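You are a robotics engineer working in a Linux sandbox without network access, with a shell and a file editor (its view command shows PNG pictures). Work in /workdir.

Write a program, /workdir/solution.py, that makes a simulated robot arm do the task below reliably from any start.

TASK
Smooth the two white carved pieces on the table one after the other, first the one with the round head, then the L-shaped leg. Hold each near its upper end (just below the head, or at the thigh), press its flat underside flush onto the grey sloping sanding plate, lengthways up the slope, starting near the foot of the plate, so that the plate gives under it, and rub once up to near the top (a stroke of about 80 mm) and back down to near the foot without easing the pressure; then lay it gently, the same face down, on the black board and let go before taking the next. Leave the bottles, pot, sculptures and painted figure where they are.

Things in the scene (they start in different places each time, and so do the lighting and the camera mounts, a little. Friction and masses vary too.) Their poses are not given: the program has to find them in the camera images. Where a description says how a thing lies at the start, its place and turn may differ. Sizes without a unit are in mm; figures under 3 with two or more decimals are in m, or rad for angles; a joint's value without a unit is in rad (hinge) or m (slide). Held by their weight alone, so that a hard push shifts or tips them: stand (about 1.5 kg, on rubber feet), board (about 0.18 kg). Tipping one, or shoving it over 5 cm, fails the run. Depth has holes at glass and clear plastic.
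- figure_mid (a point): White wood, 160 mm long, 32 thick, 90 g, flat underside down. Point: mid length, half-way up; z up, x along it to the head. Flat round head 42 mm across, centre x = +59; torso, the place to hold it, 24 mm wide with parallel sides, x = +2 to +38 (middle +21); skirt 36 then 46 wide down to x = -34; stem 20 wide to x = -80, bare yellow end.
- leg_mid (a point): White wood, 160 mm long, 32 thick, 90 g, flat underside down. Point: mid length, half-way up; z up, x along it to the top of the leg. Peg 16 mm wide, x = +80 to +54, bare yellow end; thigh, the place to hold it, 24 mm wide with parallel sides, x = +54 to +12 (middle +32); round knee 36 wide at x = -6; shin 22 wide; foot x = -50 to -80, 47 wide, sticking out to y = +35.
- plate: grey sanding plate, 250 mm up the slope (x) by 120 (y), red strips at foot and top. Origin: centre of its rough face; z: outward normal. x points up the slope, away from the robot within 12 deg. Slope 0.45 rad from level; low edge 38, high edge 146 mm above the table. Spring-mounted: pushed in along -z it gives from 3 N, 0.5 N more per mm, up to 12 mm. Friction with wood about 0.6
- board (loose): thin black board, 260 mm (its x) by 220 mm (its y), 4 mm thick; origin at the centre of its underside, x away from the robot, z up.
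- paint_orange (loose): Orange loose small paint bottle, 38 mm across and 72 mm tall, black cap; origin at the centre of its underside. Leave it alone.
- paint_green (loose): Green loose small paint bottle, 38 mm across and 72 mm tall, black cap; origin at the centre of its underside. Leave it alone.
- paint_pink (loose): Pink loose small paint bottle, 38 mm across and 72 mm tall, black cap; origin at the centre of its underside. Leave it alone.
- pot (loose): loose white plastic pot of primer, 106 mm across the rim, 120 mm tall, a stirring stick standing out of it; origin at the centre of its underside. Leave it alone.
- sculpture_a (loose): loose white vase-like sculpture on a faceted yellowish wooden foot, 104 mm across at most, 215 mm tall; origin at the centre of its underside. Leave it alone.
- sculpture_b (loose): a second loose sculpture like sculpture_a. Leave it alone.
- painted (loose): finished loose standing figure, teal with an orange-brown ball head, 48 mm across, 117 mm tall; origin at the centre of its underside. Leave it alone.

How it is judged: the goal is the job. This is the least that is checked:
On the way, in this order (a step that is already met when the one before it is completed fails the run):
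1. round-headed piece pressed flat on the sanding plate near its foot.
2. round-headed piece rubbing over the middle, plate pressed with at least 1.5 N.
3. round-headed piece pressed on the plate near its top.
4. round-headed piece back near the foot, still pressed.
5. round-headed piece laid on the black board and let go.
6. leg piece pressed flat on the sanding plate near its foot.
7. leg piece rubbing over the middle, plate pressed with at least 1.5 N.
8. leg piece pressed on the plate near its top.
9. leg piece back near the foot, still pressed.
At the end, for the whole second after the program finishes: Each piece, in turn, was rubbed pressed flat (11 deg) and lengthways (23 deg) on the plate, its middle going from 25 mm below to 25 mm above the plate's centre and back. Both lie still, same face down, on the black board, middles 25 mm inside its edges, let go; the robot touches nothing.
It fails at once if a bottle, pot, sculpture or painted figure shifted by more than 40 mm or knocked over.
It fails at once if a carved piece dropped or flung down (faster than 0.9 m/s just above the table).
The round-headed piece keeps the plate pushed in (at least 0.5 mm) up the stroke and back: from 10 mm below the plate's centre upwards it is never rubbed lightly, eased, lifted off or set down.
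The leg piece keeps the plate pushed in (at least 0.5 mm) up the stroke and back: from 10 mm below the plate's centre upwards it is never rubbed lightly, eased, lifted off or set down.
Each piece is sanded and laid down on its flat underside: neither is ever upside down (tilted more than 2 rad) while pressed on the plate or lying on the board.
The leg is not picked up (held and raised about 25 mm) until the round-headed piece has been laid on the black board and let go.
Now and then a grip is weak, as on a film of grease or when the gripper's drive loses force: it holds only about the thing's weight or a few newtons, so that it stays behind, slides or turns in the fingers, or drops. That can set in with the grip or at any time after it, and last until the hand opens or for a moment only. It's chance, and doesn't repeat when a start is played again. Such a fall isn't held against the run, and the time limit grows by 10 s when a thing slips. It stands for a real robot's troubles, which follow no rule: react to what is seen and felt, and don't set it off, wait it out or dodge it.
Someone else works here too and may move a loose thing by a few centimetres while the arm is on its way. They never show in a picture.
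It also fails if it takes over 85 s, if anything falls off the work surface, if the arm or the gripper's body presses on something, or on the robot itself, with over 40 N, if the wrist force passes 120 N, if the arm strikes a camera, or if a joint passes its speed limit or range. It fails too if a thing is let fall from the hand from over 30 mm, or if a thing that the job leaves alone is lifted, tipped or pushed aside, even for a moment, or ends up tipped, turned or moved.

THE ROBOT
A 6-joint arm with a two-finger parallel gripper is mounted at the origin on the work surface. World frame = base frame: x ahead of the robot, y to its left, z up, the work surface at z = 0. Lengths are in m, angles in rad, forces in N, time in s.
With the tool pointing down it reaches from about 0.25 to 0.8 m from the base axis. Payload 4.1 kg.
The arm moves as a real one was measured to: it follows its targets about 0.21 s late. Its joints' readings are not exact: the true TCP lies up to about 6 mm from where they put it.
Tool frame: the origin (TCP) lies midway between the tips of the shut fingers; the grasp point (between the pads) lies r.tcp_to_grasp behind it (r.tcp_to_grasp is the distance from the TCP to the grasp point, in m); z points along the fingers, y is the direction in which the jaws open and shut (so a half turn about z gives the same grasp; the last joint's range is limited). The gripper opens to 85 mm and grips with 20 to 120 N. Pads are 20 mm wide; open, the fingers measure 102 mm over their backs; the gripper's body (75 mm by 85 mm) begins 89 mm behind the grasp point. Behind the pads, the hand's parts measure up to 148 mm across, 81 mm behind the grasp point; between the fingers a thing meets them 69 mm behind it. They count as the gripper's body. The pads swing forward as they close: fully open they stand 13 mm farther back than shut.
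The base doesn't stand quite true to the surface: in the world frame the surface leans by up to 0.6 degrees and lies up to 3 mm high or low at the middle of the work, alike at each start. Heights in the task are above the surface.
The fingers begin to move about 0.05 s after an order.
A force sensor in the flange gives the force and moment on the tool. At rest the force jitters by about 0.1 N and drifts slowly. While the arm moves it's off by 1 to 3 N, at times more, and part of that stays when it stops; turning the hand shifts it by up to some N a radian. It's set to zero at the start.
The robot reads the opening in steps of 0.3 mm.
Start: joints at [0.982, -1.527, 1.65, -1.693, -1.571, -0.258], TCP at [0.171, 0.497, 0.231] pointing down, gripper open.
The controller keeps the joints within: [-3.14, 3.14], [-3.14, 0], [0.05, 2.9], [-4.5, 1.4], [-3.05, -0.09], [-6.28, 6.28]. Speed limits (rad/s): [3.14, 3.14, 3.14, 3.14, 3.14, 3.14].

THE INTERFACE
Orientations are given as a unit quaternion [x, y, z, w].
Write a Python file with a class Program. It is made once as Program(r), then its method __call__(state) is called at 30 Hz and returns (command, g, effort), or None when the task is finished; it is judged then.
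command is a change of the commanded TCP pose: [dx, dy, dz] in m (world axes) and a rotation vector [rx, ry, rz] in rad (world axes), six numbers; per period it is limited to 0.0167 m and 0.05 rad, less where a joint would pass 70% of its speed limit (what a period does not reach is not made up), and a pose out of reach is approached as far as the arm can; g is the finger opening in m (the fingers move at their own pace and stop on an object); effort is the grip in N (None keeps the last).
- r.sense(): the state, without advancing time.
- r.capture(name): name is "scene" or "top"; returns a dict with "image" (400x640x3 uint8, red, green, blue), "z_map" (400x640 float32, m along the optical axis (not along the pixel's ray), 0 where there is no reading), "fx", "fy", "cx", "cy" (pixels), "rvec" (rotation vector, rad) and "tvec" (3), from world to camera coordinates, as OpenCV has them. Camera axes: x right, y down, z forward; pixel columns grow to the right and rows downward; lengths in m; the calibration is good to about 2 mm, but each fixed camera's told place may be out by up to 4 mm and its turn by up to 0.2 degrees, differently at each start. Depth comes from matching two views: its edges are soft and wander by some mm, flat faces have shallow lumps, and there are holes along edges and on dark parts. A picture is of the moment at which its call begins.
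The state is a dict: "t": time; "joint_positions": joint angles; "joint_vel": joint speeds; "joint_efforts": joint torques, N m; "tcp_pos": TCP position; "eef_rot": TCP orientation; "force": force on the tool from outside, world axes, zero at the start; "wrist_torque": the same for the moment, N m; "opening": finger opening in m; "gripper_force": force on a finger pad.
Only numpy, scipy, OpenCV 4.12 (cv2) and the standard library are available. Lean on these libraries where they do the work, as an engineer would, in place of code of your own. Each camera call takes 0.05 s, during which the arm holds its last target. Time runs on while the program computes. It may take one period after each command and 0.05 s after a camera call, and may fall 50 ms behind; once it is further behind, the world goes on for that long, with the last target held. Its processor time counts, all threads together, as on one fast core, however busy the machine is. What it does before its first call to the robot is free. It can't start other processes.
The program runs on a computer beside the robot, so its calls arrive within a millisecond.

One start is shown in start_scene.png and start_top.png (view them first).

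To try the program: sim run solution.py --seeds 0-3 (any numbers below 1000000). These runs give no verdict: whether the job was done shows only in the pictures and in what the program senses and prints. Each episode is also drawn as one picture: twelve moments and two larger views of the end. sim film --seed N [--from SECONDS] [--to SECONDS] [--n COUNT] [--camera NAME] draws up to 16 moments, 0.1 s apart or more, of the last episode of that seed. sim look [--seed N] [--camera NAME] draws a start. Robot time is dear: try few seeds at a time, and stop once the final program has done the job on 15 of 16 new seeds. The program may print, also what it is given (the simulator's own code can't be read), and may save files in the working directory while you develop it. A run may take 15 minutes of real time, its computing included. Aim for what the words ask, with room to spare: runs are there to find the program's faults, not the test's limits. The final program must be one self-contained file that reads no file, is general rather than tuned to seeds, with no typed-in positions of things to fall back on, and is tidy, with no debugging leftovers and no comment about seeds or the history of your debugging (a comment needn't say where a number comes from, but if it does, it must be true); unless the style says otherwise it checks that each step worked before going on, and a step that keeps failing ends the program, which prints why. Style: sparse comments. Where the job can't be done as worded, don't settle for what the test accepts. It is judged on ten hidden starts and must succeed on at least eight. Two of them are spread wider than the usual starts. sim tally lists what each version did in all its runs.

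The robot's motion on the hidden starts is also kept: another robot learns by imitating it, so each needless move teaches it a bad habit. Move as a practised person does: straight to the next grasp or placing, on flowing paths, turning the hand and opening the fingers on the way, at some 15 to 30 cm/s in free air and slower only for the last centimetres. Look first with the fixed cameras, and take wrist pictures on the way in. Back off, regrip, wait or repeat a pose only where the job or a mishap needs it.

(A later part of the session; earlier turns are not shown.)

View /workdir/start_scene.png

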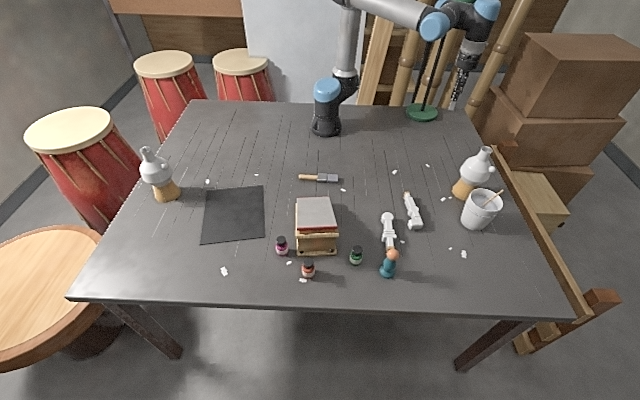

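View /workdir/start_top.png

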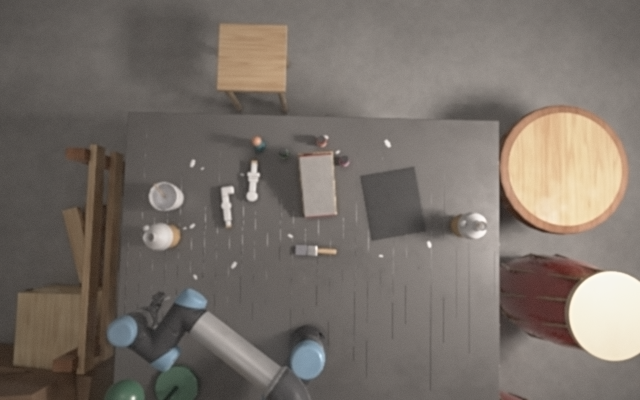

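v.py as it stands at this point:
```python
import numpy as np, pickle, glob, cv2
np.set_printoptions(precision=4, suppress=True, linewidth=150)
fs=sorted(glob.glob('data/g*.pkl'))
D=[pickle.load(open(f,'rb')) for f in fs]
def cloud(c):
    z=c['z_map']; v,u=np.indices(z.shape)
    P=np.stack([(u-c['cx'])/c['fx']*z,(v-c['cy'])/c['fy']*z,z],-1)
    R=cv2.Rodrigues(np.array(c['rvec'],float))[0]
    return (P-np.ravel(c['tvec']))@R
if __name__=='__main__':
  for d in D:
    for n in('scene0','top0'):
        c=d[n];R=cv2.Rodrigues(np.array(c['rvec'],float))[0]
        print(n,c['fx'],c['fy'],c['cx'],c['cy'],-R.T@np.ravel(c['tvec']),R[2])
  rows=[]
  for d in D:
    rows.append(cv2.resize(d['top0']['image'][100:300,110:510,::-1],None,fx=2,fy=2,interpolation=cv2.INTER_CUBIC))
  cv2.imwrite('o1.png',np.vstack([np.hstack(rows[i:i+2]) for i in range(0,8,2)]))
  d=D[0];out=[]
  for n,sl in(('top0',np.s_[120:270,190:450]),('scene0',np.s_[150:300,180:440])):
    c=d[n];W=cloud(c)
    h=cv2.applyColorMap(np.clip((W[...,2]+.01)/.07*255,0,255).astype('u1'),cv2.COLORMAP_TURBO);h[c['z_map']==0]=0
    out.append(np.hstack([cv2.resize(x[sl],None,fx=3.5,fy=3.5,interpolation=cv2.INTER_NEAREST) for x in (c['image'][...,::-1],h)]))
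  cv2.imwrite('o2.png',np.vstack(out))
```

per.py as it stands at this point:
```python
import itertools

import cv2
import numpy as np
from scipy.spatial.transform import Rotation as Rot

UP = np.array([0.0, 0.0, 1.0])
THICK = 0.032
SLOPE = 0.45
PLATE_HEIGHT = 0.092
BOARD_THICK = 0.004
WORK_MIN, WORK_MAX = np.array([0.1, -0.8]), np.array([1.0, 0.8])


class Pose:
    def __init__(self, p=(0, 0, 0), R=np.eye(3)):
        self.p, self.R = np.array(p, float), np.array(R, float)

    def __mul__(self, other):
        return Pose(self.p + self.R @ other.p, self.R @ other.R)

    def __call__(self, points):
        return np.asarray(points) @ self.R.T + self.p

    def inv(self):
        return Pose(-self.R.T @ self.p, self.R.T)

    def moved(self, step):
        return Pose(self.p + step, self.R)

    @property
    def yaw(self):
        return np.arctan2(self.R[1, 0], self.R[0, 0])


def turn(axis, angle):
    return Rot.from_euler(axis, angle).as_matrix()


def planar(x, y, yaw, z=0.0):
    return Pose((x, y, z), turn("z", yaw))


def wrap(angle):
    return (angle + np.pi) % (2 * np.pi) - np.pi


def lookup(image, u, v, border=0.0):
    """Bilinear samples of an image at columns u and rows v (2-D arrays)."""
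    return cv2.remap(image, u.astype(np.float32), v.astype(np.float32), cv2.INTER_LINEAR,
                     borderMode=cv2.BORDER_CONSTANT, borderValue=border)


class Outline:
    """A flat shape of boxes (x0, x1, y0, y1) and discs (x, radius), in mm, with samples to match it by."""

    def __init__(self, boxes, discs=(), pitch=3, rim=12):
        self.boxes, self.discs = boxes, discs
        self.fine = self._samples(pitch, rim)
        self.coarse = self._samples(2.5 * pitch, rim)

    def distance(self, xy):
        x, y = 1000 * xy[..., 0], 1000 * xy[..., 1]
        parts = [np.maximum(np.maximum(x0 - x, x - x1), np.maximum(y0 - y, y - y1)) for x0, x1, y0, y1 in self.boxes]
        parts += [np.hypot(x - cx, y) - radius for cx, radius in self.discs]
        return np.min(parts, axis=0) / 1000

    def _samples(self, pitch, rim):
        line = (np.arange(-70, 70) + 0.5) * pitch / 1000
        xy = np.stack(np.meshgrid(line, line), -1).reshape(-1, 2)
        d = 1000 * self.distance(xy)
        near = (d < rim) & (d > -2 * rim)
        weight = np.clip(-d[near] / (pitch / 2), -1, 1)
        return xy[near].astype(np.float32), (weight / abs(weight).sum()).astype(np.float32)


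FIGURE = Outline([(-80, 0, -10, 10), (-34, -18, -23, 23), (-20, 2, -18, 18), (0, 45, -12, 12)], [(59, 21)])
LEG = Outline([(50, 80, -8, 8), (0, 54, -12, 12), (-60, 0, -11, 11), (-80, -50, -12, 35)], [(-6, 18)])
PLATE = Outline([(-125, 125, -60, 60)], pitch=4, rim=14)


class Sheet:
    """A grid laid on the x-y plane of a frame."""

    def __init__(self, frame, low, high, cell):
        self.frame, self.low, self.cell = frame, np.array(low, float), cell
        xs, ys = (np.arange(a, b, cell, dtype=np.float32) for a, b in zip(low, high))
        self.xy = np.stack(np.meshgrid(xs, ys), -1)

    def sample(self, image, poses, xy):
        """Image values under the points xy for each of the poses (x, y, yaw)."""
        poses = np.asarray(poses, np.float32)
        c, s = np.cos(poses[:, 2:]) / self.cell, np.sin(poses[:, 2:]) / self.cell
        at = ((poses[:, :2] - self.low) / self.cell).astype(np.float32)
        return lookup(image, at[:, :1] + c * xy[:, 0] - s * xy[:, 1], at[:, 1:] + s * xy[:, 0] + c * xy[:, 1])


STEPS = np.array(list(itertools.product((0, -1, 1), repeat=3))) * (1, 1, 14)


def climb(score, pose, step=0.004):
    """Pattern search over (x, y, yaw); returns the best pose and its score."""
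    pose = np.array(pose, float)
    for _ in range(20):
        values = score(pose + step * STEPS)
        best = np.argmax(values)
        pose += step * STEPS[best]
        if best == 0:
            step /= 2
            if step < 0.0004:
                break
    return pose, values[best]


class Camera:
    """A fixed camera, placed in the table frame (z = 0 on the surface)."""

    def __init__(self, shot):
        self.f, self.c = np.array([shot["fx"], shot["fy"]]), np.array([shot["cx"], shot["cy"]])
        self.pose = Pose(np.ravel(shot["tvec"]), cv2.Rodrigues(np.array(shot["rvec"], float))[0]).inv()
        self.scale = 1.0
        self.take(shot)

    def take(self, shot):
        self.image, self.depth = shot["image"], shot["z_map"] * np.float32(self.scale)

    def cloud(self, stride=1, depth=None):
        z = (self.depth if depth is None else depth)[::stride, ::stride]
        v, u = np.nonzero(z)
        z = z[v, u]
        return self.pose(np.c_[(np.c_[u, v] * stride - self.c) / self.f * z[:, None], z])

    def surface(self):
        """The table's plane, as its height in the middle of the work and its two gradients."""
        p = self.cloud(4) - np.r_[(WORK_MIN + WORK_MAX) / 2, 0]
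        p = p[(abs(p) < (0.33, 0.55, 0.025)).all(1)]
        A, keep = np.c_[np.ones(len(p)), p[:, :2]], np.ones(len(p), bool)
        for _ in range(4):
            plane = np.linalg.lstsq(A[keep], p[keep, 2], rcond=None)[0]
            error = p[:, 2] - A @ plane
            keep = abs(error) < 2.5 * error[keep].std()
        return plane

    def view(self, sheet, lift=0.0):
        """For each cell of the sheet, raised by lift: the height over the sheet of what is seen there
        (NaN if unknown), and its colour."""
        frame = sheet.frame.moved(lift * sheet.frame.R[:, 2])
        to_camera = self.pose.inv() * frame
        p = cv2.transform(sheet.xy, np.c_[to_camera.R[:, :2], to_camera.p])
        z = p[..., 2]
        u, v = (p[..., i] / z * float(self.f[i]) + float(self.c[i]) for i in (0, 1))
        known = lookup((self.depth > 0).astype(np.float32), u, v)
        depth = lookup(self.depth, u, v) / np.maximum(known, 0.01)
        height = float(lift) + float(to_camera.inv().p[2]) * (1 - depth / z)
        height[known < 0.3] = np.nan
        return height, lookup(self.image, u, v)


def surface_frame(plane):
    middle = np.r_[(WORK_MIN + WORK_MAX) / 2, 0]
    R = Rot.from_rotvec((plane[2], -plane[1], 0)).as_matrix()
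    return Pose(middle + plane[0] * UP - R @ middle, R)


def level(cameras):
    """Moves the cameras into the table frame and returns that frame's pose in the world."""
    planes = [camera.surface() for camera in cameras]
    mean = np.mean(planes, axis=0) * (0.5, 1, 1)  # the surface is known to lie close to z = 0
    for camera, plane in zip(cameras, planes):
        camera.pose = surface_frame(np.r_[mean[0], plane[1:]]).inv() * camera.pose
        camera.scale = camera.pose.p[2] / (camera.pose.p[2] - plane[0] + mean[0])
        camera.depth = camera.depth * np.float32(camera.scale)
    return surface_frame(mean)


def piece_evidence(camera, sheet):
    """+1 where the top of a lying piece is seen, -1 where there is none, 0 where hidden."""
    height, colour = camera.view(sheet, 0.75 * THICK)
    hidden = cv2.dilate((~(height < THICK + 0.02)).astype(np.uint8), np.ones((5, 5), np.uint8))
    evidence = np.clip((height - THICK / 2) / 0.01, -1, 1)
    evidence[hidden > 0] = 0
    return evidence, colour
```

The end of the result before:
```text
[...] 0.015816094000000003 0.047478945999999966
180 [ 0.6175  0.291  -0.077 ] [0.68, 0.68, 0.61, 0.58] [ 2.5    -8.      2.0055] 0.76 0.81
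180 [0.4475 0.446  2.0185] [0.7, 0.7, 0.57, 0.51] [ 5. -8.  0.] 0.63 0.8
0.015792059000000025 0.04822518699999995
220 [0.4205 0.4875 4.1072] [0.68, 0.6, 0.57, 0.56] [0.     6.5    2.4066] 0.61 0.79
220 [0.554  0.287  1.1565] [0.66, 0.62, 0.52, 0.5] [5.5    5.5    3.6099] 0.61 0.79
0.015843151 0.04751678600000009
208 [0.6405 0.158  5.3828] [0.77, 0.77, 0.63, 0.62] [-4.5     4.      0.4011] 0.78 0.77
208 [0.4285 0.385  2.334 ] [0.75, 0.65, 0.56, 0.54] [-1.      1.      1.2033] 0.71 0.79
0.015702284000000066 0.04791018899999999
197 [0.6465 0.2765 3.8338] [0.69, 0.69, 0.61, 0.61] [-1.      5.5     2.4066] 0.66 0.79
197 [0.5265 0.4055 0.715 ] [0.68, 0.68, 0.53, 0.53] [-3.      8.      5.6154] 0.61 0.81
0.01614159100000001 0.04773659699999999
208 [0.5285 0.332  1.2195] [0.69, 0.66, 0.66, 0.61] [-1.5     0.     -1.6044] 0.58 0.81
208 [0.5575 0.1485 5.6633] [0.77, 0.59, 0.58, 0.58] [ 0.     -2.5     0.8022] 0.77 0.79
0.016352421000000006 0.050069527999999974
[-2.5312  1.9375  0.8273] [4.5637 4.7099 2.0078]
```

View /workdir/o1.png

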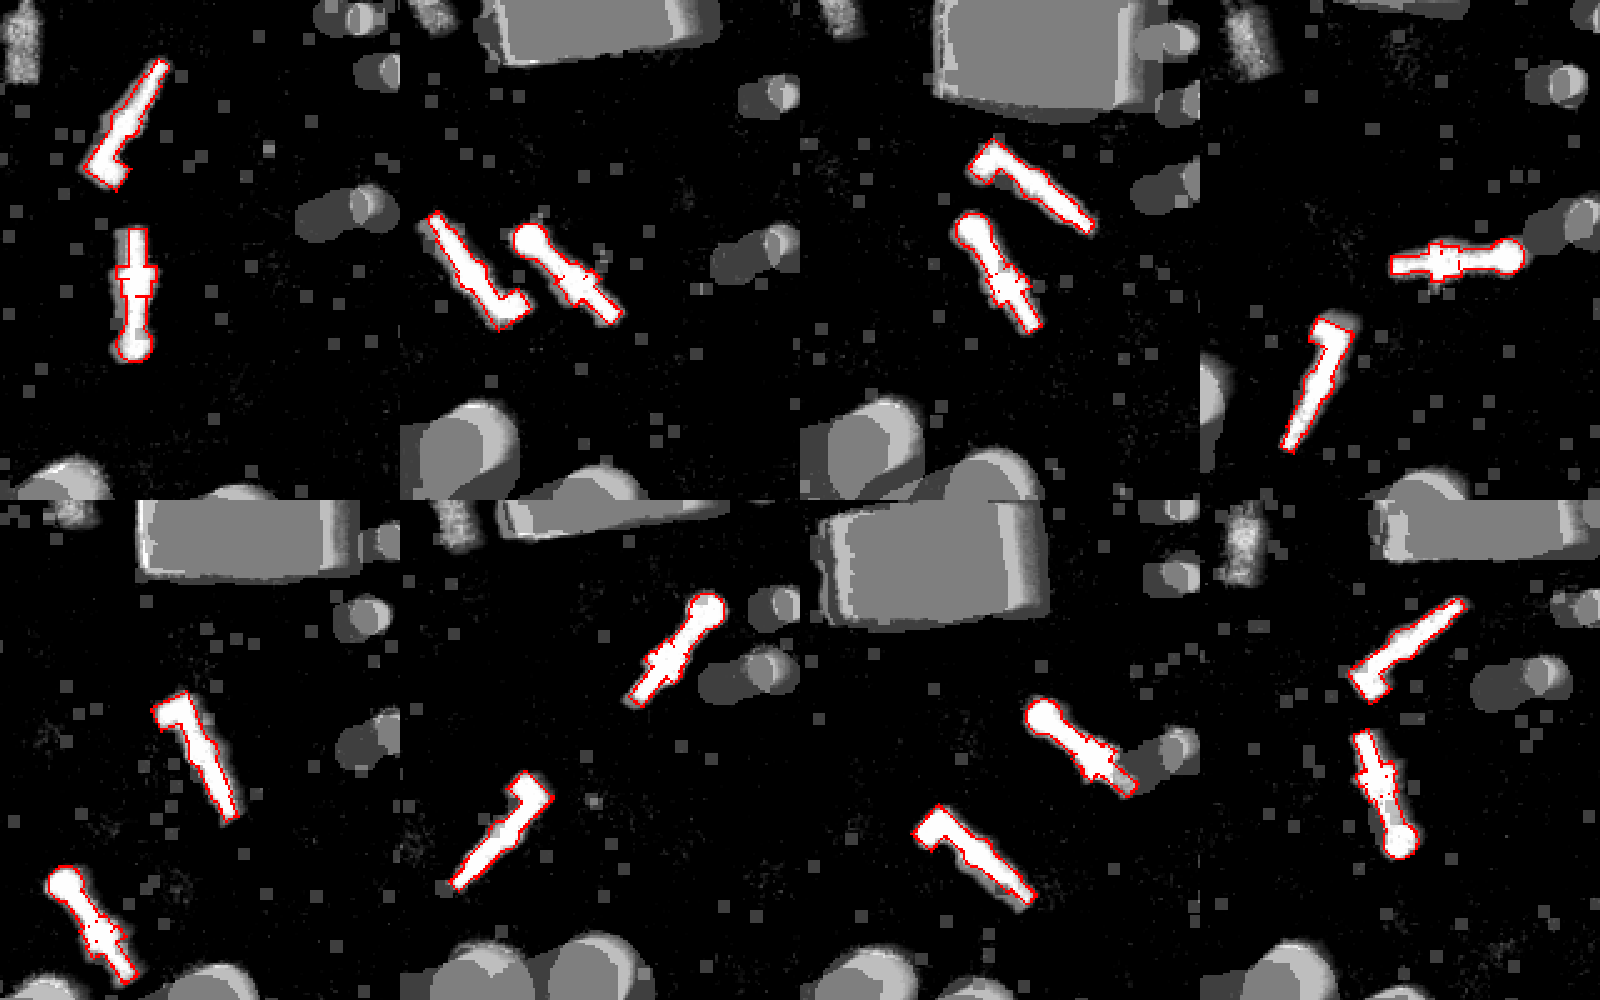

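```bash
cd /workdir; cat > per.py <<'E'
"""Sands two carved pieces on a sloping, sprung plate and lays them on a board.

Planning is done in the table frame (z = 0 on the surface). A piece's frame lies in the middle of its underside.
"""
import itertools
from collections import deque

import cv2
import numpy as np
from scipy.spatial.transform import Rotation as Rot

DT = 1 / 30
UP = np.array([0.0, 0.0, 1.0])
WORK_MIN, WORK_MAX = np.array([0.1, -0.8]), np.array([1.0, 0.8])
THICK = 0.032
SLOPE, PLATE_HEIGHT = 0.45, 0.092
BOARD_HALF, BOARD_THICK = np.array([0.13, 0.11]), 0.004


class Pose:
    def __init__(self, p=(0, 0, 0), R=np.eye(3)):
        self.p, self.R = np.array(p, float), np.array(R, float)

    def __mul__(self, other):
        return Pose(self.p + self.R @ other.p, self.R @ other.R)

    def __call__(self, points):
        return np.asarray(points) @ self.R.T + self.p

    def inv(self):
        return Pose(-self.R.T @ self.p, self.R.T)

    def moved(self, step):
        return Pose(self.p + step, self.R)

    @property
    def yaw(self):
        return np.arctan2(self.R[1, 0], self.R[0, 0])


def turn(axis, angle):
    return Rot.from_euler(axis, angle).as_matrix()


def planar(x, y, yaw, z=0.0):
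    return Pose((x, y, z), turn("z", yaw))


def flatten(pose):
    return np.array([pose.p[0], pose.p[1], pose.yaw])


def wrap(angle):
    return (angle + np.pi) % (2 * np.pi) - np.pi


def gap(a, b):
    """How far two poses differ, as the shift of a point some 8 cm from their origin."""
    return np.linalg.norm(a.p - b.p) + 0.08 * Rot.from_matrix(a.R.T @ b.R).magnitude()


# ---------------------------------------------------------------- vision

def lookup(image, u, v):
    return cv2.remap(image, np.asarray(u, np.float32), np.asarray(v, np.float32), cv2.INTER_LINEAR)


def grow(mask, size):
    return cv2.dilate(mask.astype(np.uint8), np.ones((size, size), np.uint8)) > 0


class Outline:
    """A flat shape made of boxes (x0, x1, y0, y1) and discs (x, radius), in mm."""

    def __init__(self, boxes, discs=(), pitch=0.003):
        self.boxes, self.discs, self.pitch = boxes, discs, pitch
        self.fine, self.coarse = self.samples(pitch, 0.017), self.samples(2.5 * pitch, 0.013)

    def distance(self, xy):
        x, y = 1000 * xy[..., 0], 1000 * xy[..., 1]
        parts = [np.maximum(np.maximum(x0 - x, x - x1), np.maximum(y0 - y, y - y1)) for x0, x1, y0, y1 in self.boxes]
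        parts += [np.hypot(x - centre, y) - radius for centre, radius in self.discs]
        return np.min(parts, axis=0) / 1000

    def samples(self, pitch, rim):
        line = (np.arange(-60, 60, dtype=np.float32) + 0.5) * pitch
        xy = np.stack(np.meshgrid(line, line), -1).reshape(-1, 2)
        return xy[abs(self.distance(xy) + 0.003) < rim + 0.003]

    def weights(self, xy, smear=np.zeros(2)):
        """Template values: positive inside, negative outside the shape swept from -smear to +smear."""
        d = np.min([self.distance(xy + k * smear) for k in (-1, 0, 1)], axis=0)
        w = np.clip(-2 * d / self.pitch, -1, 1)
        return (w / abs(w).sum()).astype(np.float32)


class Piece:
    def __init__(self, name, hold, outline):
        self.name, self.hold, self.outline = name, hold, outline
        self.pose = None


FIGURE = Outline([(-80, 0, -10, 10), (-34, -18, -23, 23), (-20, 2, -18, 18), (0, 45, -12, 12)], [(59, 21)])
LEG = Outline([(50, 80, -8, 8), (0, 54, -12, 12), (-60, 0, -11, 11), (-80, -50, -12, 35)], [(-6, 18)])
PLATE = Outline([(-125, 125, -60, 60)], pitch=0.004)


class Sheet:
    """A grid laid on the x-y plane of a frame."""

    def __init__(self, frame, low, high, cell=0.003):
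        self.frame, self.low, self.cell = frame, np.array(low, float), cell
        xs, ys = (np.arange(a, b, cell).astype(np.float32) for a, b in zip(low, high))
        self.xy = np.stack(np.meshgrid(xs, ys), -1)

    def sample(self, image, poses, xy):
        """Image values under the points xy, one row for each of the poses (x, y, yaw)."""
        poses = np.asarray(poses, np.float32)
        c, s = np.cos(poses[:, 2:]) / self.cell, np.sin(poses[:, 2:]) / self.cell
        at = ((poses[:, :2] - self.low) / self.cell).astype(np.float32)
        return lookup(image, at[:, :1] + c * xy[:, 0] - s * xy[:, 1], at[:, 1:] + s * xy[:, 0] + c * xy[:, 1])


STEPS = np.array(list(itertools.product((0, -1, 1), repeat=3))) * (1, 1, 14)


def climb(score, pose, step=0.004):
    """Pattern search over (x, y, yaw). Returns the best score and its pose."""
    pose = np.array(pose, float)
    for _ in range(20):
        values = score(pose + step * STEPS)
        best = np.argmax(values)
        pose += step * STEPS[best]
        if best == 0:
            step /= 2
            if step < 0.0004:
                break
    return values[best], pose


def sweep(score, places, yaws, keep):
    """The best place for each yaw; of those, the best few."""
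    found = []
    for yaw in yaws:
        poses = np.c_[places, np.full(len(places), yaw)]
        values = score(poses)
        found.append((values.max(), poses[values.argmax()]))
    return [pose for _, pose in sorted(found, key=lambda f: -f[0])[:keep]]


class Camera:
    def __init__(self, name, shot):
        self.name, self.scale = name, 1.0
        self.f, self.c = np.array([shot["fx"], shot["fy"]]), np.array([shot["cx"], shot["cy"]])
        self.pose = Pose(np.ravel(shot["tvec"]), cv2.Rodrigues(np.array(shot["rvec"], float))[0]).inv()
        self.take(shot)

    def take(self, shot):
        self.image, self.depth = shot["image"], shot["z_map"] * np.float32(self.scale)

    def points(self, mask):
        v, u = np.nonzero(mask & (self.depth > 0))
        z = self.depth[v, u][:, None]
        return self.pose(np.c_[(np.c_[u, v] - self.c) / self.f * z, z])

    def cloud(self, stride):
        """Points seen, without those smeared across jumps in depth."""
        mask = np.zeros(self.depth.shape, bool)
        mask[::stride, ::stride] = True
        return self.points(mask & (cv2.morphologyEx(self.depth, cv2.MORPH_GRADIENT, np.ones((3, 3))) < 0.06))

    def surface(self):
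        """The table's plane: its height in the middle of the work and its two gradients."""
        p = self.cloud(4) - np.r_[(WORK_MIN + WORK_MAX) / 2, 0]
        p = p[(abs(p) < (0.33, 0.55, 0.025)).all(1)]
        terms, keep = np.c_[np.ones(len(p)), p[:, :2]], np.ones(len(p), bool)
        for _ in range(4):
            plane = np.linalg.lstsq(terms[keep], p[keep, 2], rcond=None)[0]
            error = p[:, 2] - terms @ plane
            keep = abs(error) < 2.5 * error[keep].std()
        return plane

    def view(self, sheet, lift=0.0):
        """Looks at the sheet's cells, raised by lift. Returns the height over the sheet of what is seen
        (NaN where there is no reading) and its colour."""
        to_camera = self.pose.inv() * sheet.frame * Pose(lift * UP)
        p = cv2.transform(sheet.xy, np.c_[to_camera.R[:, :2], to_camera.p])
        z = p[..., 2]
        u, v = (p[..., i] / z * float(self.f[i]) + float(self.c[i]) for i in (0, 1))
        known = lookup((self.depth > 0).astype(np.float32), u, v)
        depth = lookup(self.depth, u, v) / np.maximum(known, 0.01)
        height = float(lift) + float(to_camera.inv().p[2]) * (1 - depth / z)
        height[known < 0.3] = np.nan
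        return height, lookup(self.image, u, v)


def surface_frame(plane):
    middle = np.r_[(WORK_MIN + WORK_MAX) / 2, 0]
    R = Rot.from_rotvec((plane[2], -plane[1], 0)).as_matrix()
    return Pose(middle + plane[0] * UP - R @ middle, R)


def level(cameras):
    """Makes the cameras agree on the table, puts them in its frame and returns that frame's world pose."""
    planes = [camera.surface() for camera in cameras]
    mean = np.mean(planes, axis=0) * (0.5, 1, 1)  # the surface is known to lie close to z = 0
    table = surface_frame(mean)
    for camera, plane in zip(cameras, planes):
        own = surface_frame(plane).inv() * camera.pose
        camera.pose = Pose(table.inv()(camera.pose.p), own.R)
        camera.scale = camera.pose.p[2] / own.p[2]
        camera.depth = camera.depth * np.float32(camera.scale)
    return table


def fit_piece(cameras, outline, sheet, yaws, keep=4):
    """Best match of a piece lying flat on the sheet. Returns its score (up to 1) and pose."""
    maps = []
    for camera in cameras:
        height, _ = camera.view(sheet, 0.75 * THICK)
        evidence = np.nan_to_num(np.clip((height - THICK / 2) / 0.01, -1, 1))
        evidence[grow(height > THICK + 0.02, 5)] = 0
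        maps.append(evidence)
    merged = np.mean(maps, axis=0)
    likely = cv2.blur(np.max(maps, axis=0), (3, 3))[::2, ::2] > 0.6
    places = sheet.xy[::2, ::2][likely & (merged[::2, ::2] > 0.3)]
    if len(places) == 0:
        return 0.0, None
    places = places[::len(places) // 400 + 1]
    rough = outline.weights(outline.coarse)
    eyes = [sheet.frame.inv()(camera.pose.p) for camera in cameras]
    fits = []
    for seed in sweep(lambda poses: sheet.sample(merged, poses, outline.coarse) @ rough, places, yaws, keep):
        rays = [planar(*seed).inv()(eye) for eye in eyes]
        weights = [outline.weights(outline.fine, ray[:2] / ray[2] * THICK / 4) for ray in rays]
        fits.append(climb(lambda poses: np.mean(
            [sheet.sample(m, poses, outline.fine) @ w for m, w in zip(maps, weights)], axis=0), seed))
    score, pose = max(fits, key=lambda fit: fit[0])
    return score, sheet.frame * planar(*pose)


def plate_pose(x, y, z, yaw):
    return Pose((x, y, z), turn("z", yaw) @ turn("y", -SLOPE))


def guess_plate(camera):
    """The place where most points fit a plane of the plate's slope."""
    p = camera.cloud(2)
    p = p[(p > (*WORK_MIN, 0.04)).all(1) & (p < (*WORK_MAX, 0.145)).all(1)]
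    best = p[:0]
    for yaw in np.arange(-0.35, 0.36, 0.07):
        offset = p @ plate_pose(0, 0, 0, yaw).R[:, 2]
        counts, edges = np.histogram(offset, np.arange(-0.7, 0.3, 0.004))
        on = p[abs(offset - edges[np.convolve(counts, np.ones(3), "same").argmax()] - 0.002) < 0.008]
        if len(on) > len(best):
            best, pose = on, plate_pose(*np.median(on, axis=0), yaw)
    return pose if len(best) else None


def fit_plate(cameras, plate):
    """Refines the plate's pose from its face and edges. Returns a score (up to 1) and the pose."""
    weights = PLATE.weights(PLATE.fine)
    for _ in range(2):
        sheet = Sheet(plate, (-0.19, -0.13), (0.19, 0.13), 0.004)
        heights = [camera.view(sheet)[0] for camera in cameras]
        inner = PLATE.distance(sheet.xy) < -0.015
        face = [h[inner & (abs(h) < 0.025)] for h in heights]
        rises = [np.median(f) if len(f) > 100 else None for f in face]
        maps = [np.where(h - rise < 0.015, np.clip((h - rise + 0.014) / 0.007, -1, 1), 0).astype(np.float32)
                for h, rise in zip(heights, rises) if rise is not None]
        if not maps:
            return 0.0, plate
        merged = np.mean(maps, axis=0)
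        score, shift = climb(lambda poses: sheet.sample(merged, poses, PLATE.fine) @ weights, (0, 0, 0), 0.008)
        fitted = plate * planar(*shift, np.mean([rise for rise in rises if rise is not None]))
        plate = plate_pose(*fitted.p, fitted.yaw)
    return score, plate


def board_rim(reach, count):
    """Pairs of points just inside and just outside the board's edges."""
    along = np.linspace(-0.85, 0.85, count)
    sides = [(np.array(n), np.array(n[::-1])) for n in ((1, 0), (-1, 0), (0, 1), (0, -1))]
    return [np.vstack([(n + along[:, None] * t) * BOARD_HALF + n * d for n, t in sides]).astype(np.float32)
            for d in (-reach, reach)]


def fit_board(cameras, low, high, yaws):
    """Finds the board as a rectangle that is darker inside than outside. Returns a score (up to 1) and its pose."""
    sheet = Sheet(Pose(), low, high, 0.004)
    shades = []
    for camera in cameras:
        height, colour = camera.view(sheet, BOARD_THICK / 2)
        shade = np.log(cv2.blur(colour.astype(np.float32).mean(2), (2, 2), anchor=(0, 0)) + 5)
        shade = np.log(cv2.GaussianBlur(colour.astype(np.float32).mean(2), (3, 3), 0) + 5)
        shade[grow(abs(cv2.blur(np.nan_to_num(height), (3, 3))) > 0.017, 3)] = np.nan
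        shade[[0, -1]] = shade[:, [0, -1]] = np.nan
        shades.append(shade)

    def contrast(rim, full):
        def score(poses):
            steps = [sheet.sample(s, poses, rim[1]) - sheet.sample(s, poses, rim[0]) for s in shades]
            return np.nan_to_num(np.clip(np.array(steps) / full, -1, 1)).mean(axis=(0, 2))
        return score

    places = sheet.xy[::5, ::5].reshape(-1, 2)
    places = places[((places > sheet.low + 0.11) & (places < np.array(high) - 0.11)).all(1)]
    seeds = sweep(contrast(board_rim(0.016, 4), 0.2), places, yaws, 4)
    seeds = [climb(contrast(board_rim(0.012, 10), 0.3), seed, 0.008)[1] for seed in seeds]
    score, pose = max((climb(contrast(board_rim(0.005, 14), 0.3), seed) for seed in seeds), key=lambda fit: fit[0])
    return score, planar(*pose, BOARD_THICK)
E
sed -i '/cv2.blur(colour.astype/d' per.py
cat > t1.py <<'E'
from v import *
from per import *
import per,time,sys
out=[];diffs=[];out2=[]
for d in D:
    t=[time.process_time()]
    cams=[Camera(n,d[n+'0']) for n in('scene','top')]
    T=level(cams)
    t.append(time.process_time())
    sh=Sheet(Pose(),WORK_MIN,WORK_MAX,.003)
    vis=cams[1].view(sh,.02)[1][...,::-1].copy()
    for o in (FIGURE,LEG):
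        s,p=fit_piece(cams,o,sh,np.arange(0,6.28,.2))
        t.append(time.process_time())
        q=[fit_piece([c],o,Sheet(p,(-.15,-.12),(.15,.12)),np.arange(-.6,.7,.2),2) for c in cams]
        f=[fit_piece([c],o,Sheet(p,(-.15,-.12),(.15,.12)),np.pi+np.arange(-.6,.7,.2),2)[0] for c in cams]
        t.append(time.process_time())
        diffs.append(flatten(q[0][1])-flatten(q[1][1]))
        print(s.round(2),flatten(p),diffs[-1]*[1e3,1e3,57.3],q[0][0].round(2),q[1][0].round(2),np.round(f,2))
        dd=o.distance(p.inv()(np.dstack([sh.xy,sh.xy[...,0]*0])))
        vis[abs(dd)<.0015]=(0,0,255)
    s,pl=fit_plate(cams,guess_plate(cams[1]))
    t.append(time.process_time())
    print('plate',s,pl.p,pl.yaw,[(round(float(a),2),pl.inv()(b.p)*1e3,round((b.yaw-pl.yaw)*57,1)) for a,b in [fit_plate([c],pl) for c in cams]])
    t.append(time.process_time())
    s,b=fit_board(cams,WORK_MIN,WORK_MAX,np.arange(-1.5,1.6,.1))
    t.append(time.process_time())
    print('board',s,flatten(b),[(round(float(a),2),b.inv()(x.p)*1e3) for a,x in [fit_board([c],b.p[:2]-.24,b.p[:2]+.24,b.yaw+np.arange(-.3,.31,.1)) for c in cams]])
    t.append(time.process_time())
    print((np.diff(t)*1e3).round())
    cv2.polylines(vis,[((b(np.array([[1,1,0],[1,-1,0],[-1,-1,0],[-1,1,0]])*(.13,.11,0))[:,:2]-sh.low)/.003).round().astype(int)],True,(0,255,0))
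    out.append(cv2.resize(vis[60:480,50:280],None,fx=1.7,fy=1.7))
    s2=Sheet(pl,(-.16,-.09),(.16,.09),.001)
    im=[c.view(s2)[1][...,::-1].copy() for c in cams]
    for i in im: cv2.rectangle(i,(35,30),(285,150),(0,255,0))
    out2.append(np.vstack(im))
print(np.mean(diffs,0)*[1e3,1e3,57.3],np.std(diffs,0)*[1e3,1e3,57.3])
cv2.imwrite('o1.png',np.vstack([np.hstack(out[i:i+4]) for i in range(0,8,4)]))
cv2.imwrite('o2.png',np.vstack([np.hstack(out2[i:i+4]) for i in range(0,8,4)]))
E
export OMP_NUM_THREADS=1 OPENBLAS_NUM_THREADS=1; python3 t1.py
```

View /workdir/o1.png

View /workdir/o2.png

```text
0.81 [0.4675 0.3325 1.572 ] [ 4.0042 -3.4952 -1.0314] 0.82 0.84 [0.58 0.67]
0.82 [ 0.4605  0.1205 -0.9952] [ 4.1496 -0.8835 -0.1719] 0.84 0.82 [0.62 0.64]
plate 0.7731745 [ 0.4881 -0.1204  0.0918] -0.20217617321729164 [(0.73, array([20.    ,  0.    , -0.4788]), np.float64(0.0)), (0.87, array([0.    , 4.    , 0.4793]), np.float64(0.0))]
board 0.8164608 [ 0.59  -0.397  0.113] [(0.96, array([ 0.7117, -2.5968,  0.    ])), (0.74, array([-1.2085,  2.6532,  0.    ]))]
[ 8. 55. 28. 52. 30. 19. 10. 63. 16.]
0.8 [ 0.5075  0.308  -2.3952] [-0.1654 -4.2394  0.    ] 0.83 0.85 [0.59 0.7 ]
0.81 [ 0.3905  0.304  -2.2062] [ 0.6341 -4.195   0.    ] 0.82 0.83 [0.67 0.63]
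plate 0.77630115 [ 0.5376 -0.0231  0.0935] -0.15524285962898393 [(0.77, array([20.   ,  0.   , -0.791]), np.float64(0.0)), (0.83, array([ 0.    , -0.    ,  0.8892]), np.float64(0.0))]
board 0.88610256 [ 0.455  -0.2625 -0.225 ] [(1.0, array([ 0.8221, -1.3506,  0.    ])), (0.79, array([-0.1115,  0.4874,  0.    ]))]
[ 5. 46. 29. 44. 30. 18.  9. 63. 15.]
0.83 [ 0.5475  0.3055 -2.1182] [-1.0003  4.123   0.    ] 0.82 0.88 [0.58 0.71]
0.82 [0.5945 0.204  0.66  ] [ 0.5306  4.2093 -0.2292] 0.85 0.83 [0.65 0.66]
plate 0.8203697 [0.596  0.0335 0.0932] 0.038906232315876144 [(0.79, array([12.    ,  0.    ,  0.3719]), np.float64(0.0)), (0.88, array([ 0.    , -0.    , -0.2635]), np.float64(0.0))]
board 0.87260437 [ 0.425  -0.3105 -0.17  ] [(1.0, array([1.2246, 1.7321, 0.    ])), (0.76, array([-1.3938, -0.7466,  0.    ]))]
[ 5. 43. 28. 46. 31. 19.  9. 65. 15.]
0.8 [ 0.6185  0.291  -0.0762] [ 2.9571 -7.2461  1.8336] 0.86 0.87 [0.68 0.68]
0.79 [0.4495 0.4425 2.014 ] [ 3.8595 -8.1304  0.    ] 0.82 0.81 [0.6  0.61]
plate 0.71430886 [ 0.5043 -0.0957  0.0943] 0.17012265409192623 [(0.75, array([24.    , -4.    , -0.2792]), np.float64(0.0)), (0.86, array([-4.    ,  4.    ,  0.1621]), np.float64(0.0))]
board 0.6326188 [ 0.606  -0.3215 -0.058 ] [(0.55, array([ 2.0836, -1.3816,  0.    ])), (0.78, array([-1.1433,  2.4378,  0.    ]))]
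[ 5. 45. 29. 48. 31. 21. 10. 63. 17.]
0.79 [ 0.4215  0.4885 -2.1602] [4.1614 0.8263 0.    ] 0.78 0.81 [0.52 0.68]
0.8 [0.5555 0.288  1.151 ] [ 4.0603 -0.7171  1.6044] 0.82 0.84 [0.65 0.64]
plate 0.79823864 [0.5955 0.0019 0.0929] -0.03875378626585519 [(0.78, array([16.    ,  0.    , -0.6431]), np.float64(0.0)), (0.84, array([0.    , 0.    , 0.6605]), np.float64(0.0))]
board 0.8560916 [ 0.496 -0.31  -0.086] [(0.99, array([ 0.0429, -0.4982,  0.    ])), (0.73, array([-0.5411,  0.4552,  0.    ]))]
[ 5. 46. 28. 50. 31. 19.  9. 65. 14.]
0.86 [ 0.64    0.1585 -0.9042] [-4.2127  0.5028  0.2292] 0.89 0.85 [0.69 0.7 ]
0.84 [0.428  0.3855 2.33  ] [-0.0926 -3.5343  0.8022] 0.86 0.83 [0.58 0.65]
plate 0.7847483 [ 0.5493 -0.0565  0.0934] -0.17844272690791999 [(0.77, array([20.    ,  4.    ,  0.1901]), np.float64(0.0)), (0.89, array([ 0.   ,  0.   , -0.208]), np.float64(0.0))]
board 0.75269383 [ 0.593  -0.2805 -0.163 ] [(0.83, array([ 1.7235, -1.2367,  0.    ])), (0.76, array([-2.7103,  1.0744,  0.    ]))]
[ 5. 45. 28. 44. 30. 18.  9. 64. 16.]
0.75 [ 0.647   0.2765 -2.4482] [8.8391 3.4452 0.    ] 0.74 0.85 [0.64 0.72]
0.79 [0.5255 0.4075 0.744 ] [7.2406 3.9464 4.2402] 0.81 0.86 [0.65 0.64]
plate 0.7322916 [0.4629 0.051  0.092 ] -0.09332094770005396 [(0.76, array([28.   ,  4.   , -0.242]), np.float64(0.0)), (0.87, array([ 0.    , -4.    ,  0.1236]), np.float64(0.0))]
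board 0.8471495 [ 0.572 -0.193  0.158] [(1.0, array([3.6137, 0.4368, 0.    ])), (0.85, array([-4.1862, -0.8519,  0.    ]))]
[ 4. 44. 27. 51. 29. 18. 10. 63. 14.]
0.82 [0.5285 0.331  1.228 ] [ 3.8338  1.8171 -0.1719] 0.83 0.87 [0.58 0.7 ]
0.84 [ 0.558   0.1475 -0.6232] [4.1869 0.6852 0.    ] 0.88 0.83 [0.64 0.65]
plate 0.7812185 [ 0.6383 -0.0205  0.091 ] -0.07702763358152269 [(0.79, array([20.    ,  0.    , -1.3781]), np.float64(0.0)), (0.83, array([ 0.    , -0.    ,  1.3166]), np.float64(0.0))]
board 0.6646918 [ 0.5395 -0.266  -0.225 ] [(0.74, array([0.9748, 0.2231, 0.    ])), (0.84, array([-7.5341, -0.6985,  0.    ]))]
[ 5. 46. 30. 45. 30. 21. 10. 64. 17.]
[ 2.6866 -0.8054  0.4441] [3.1371 3.846  1.1893]
```

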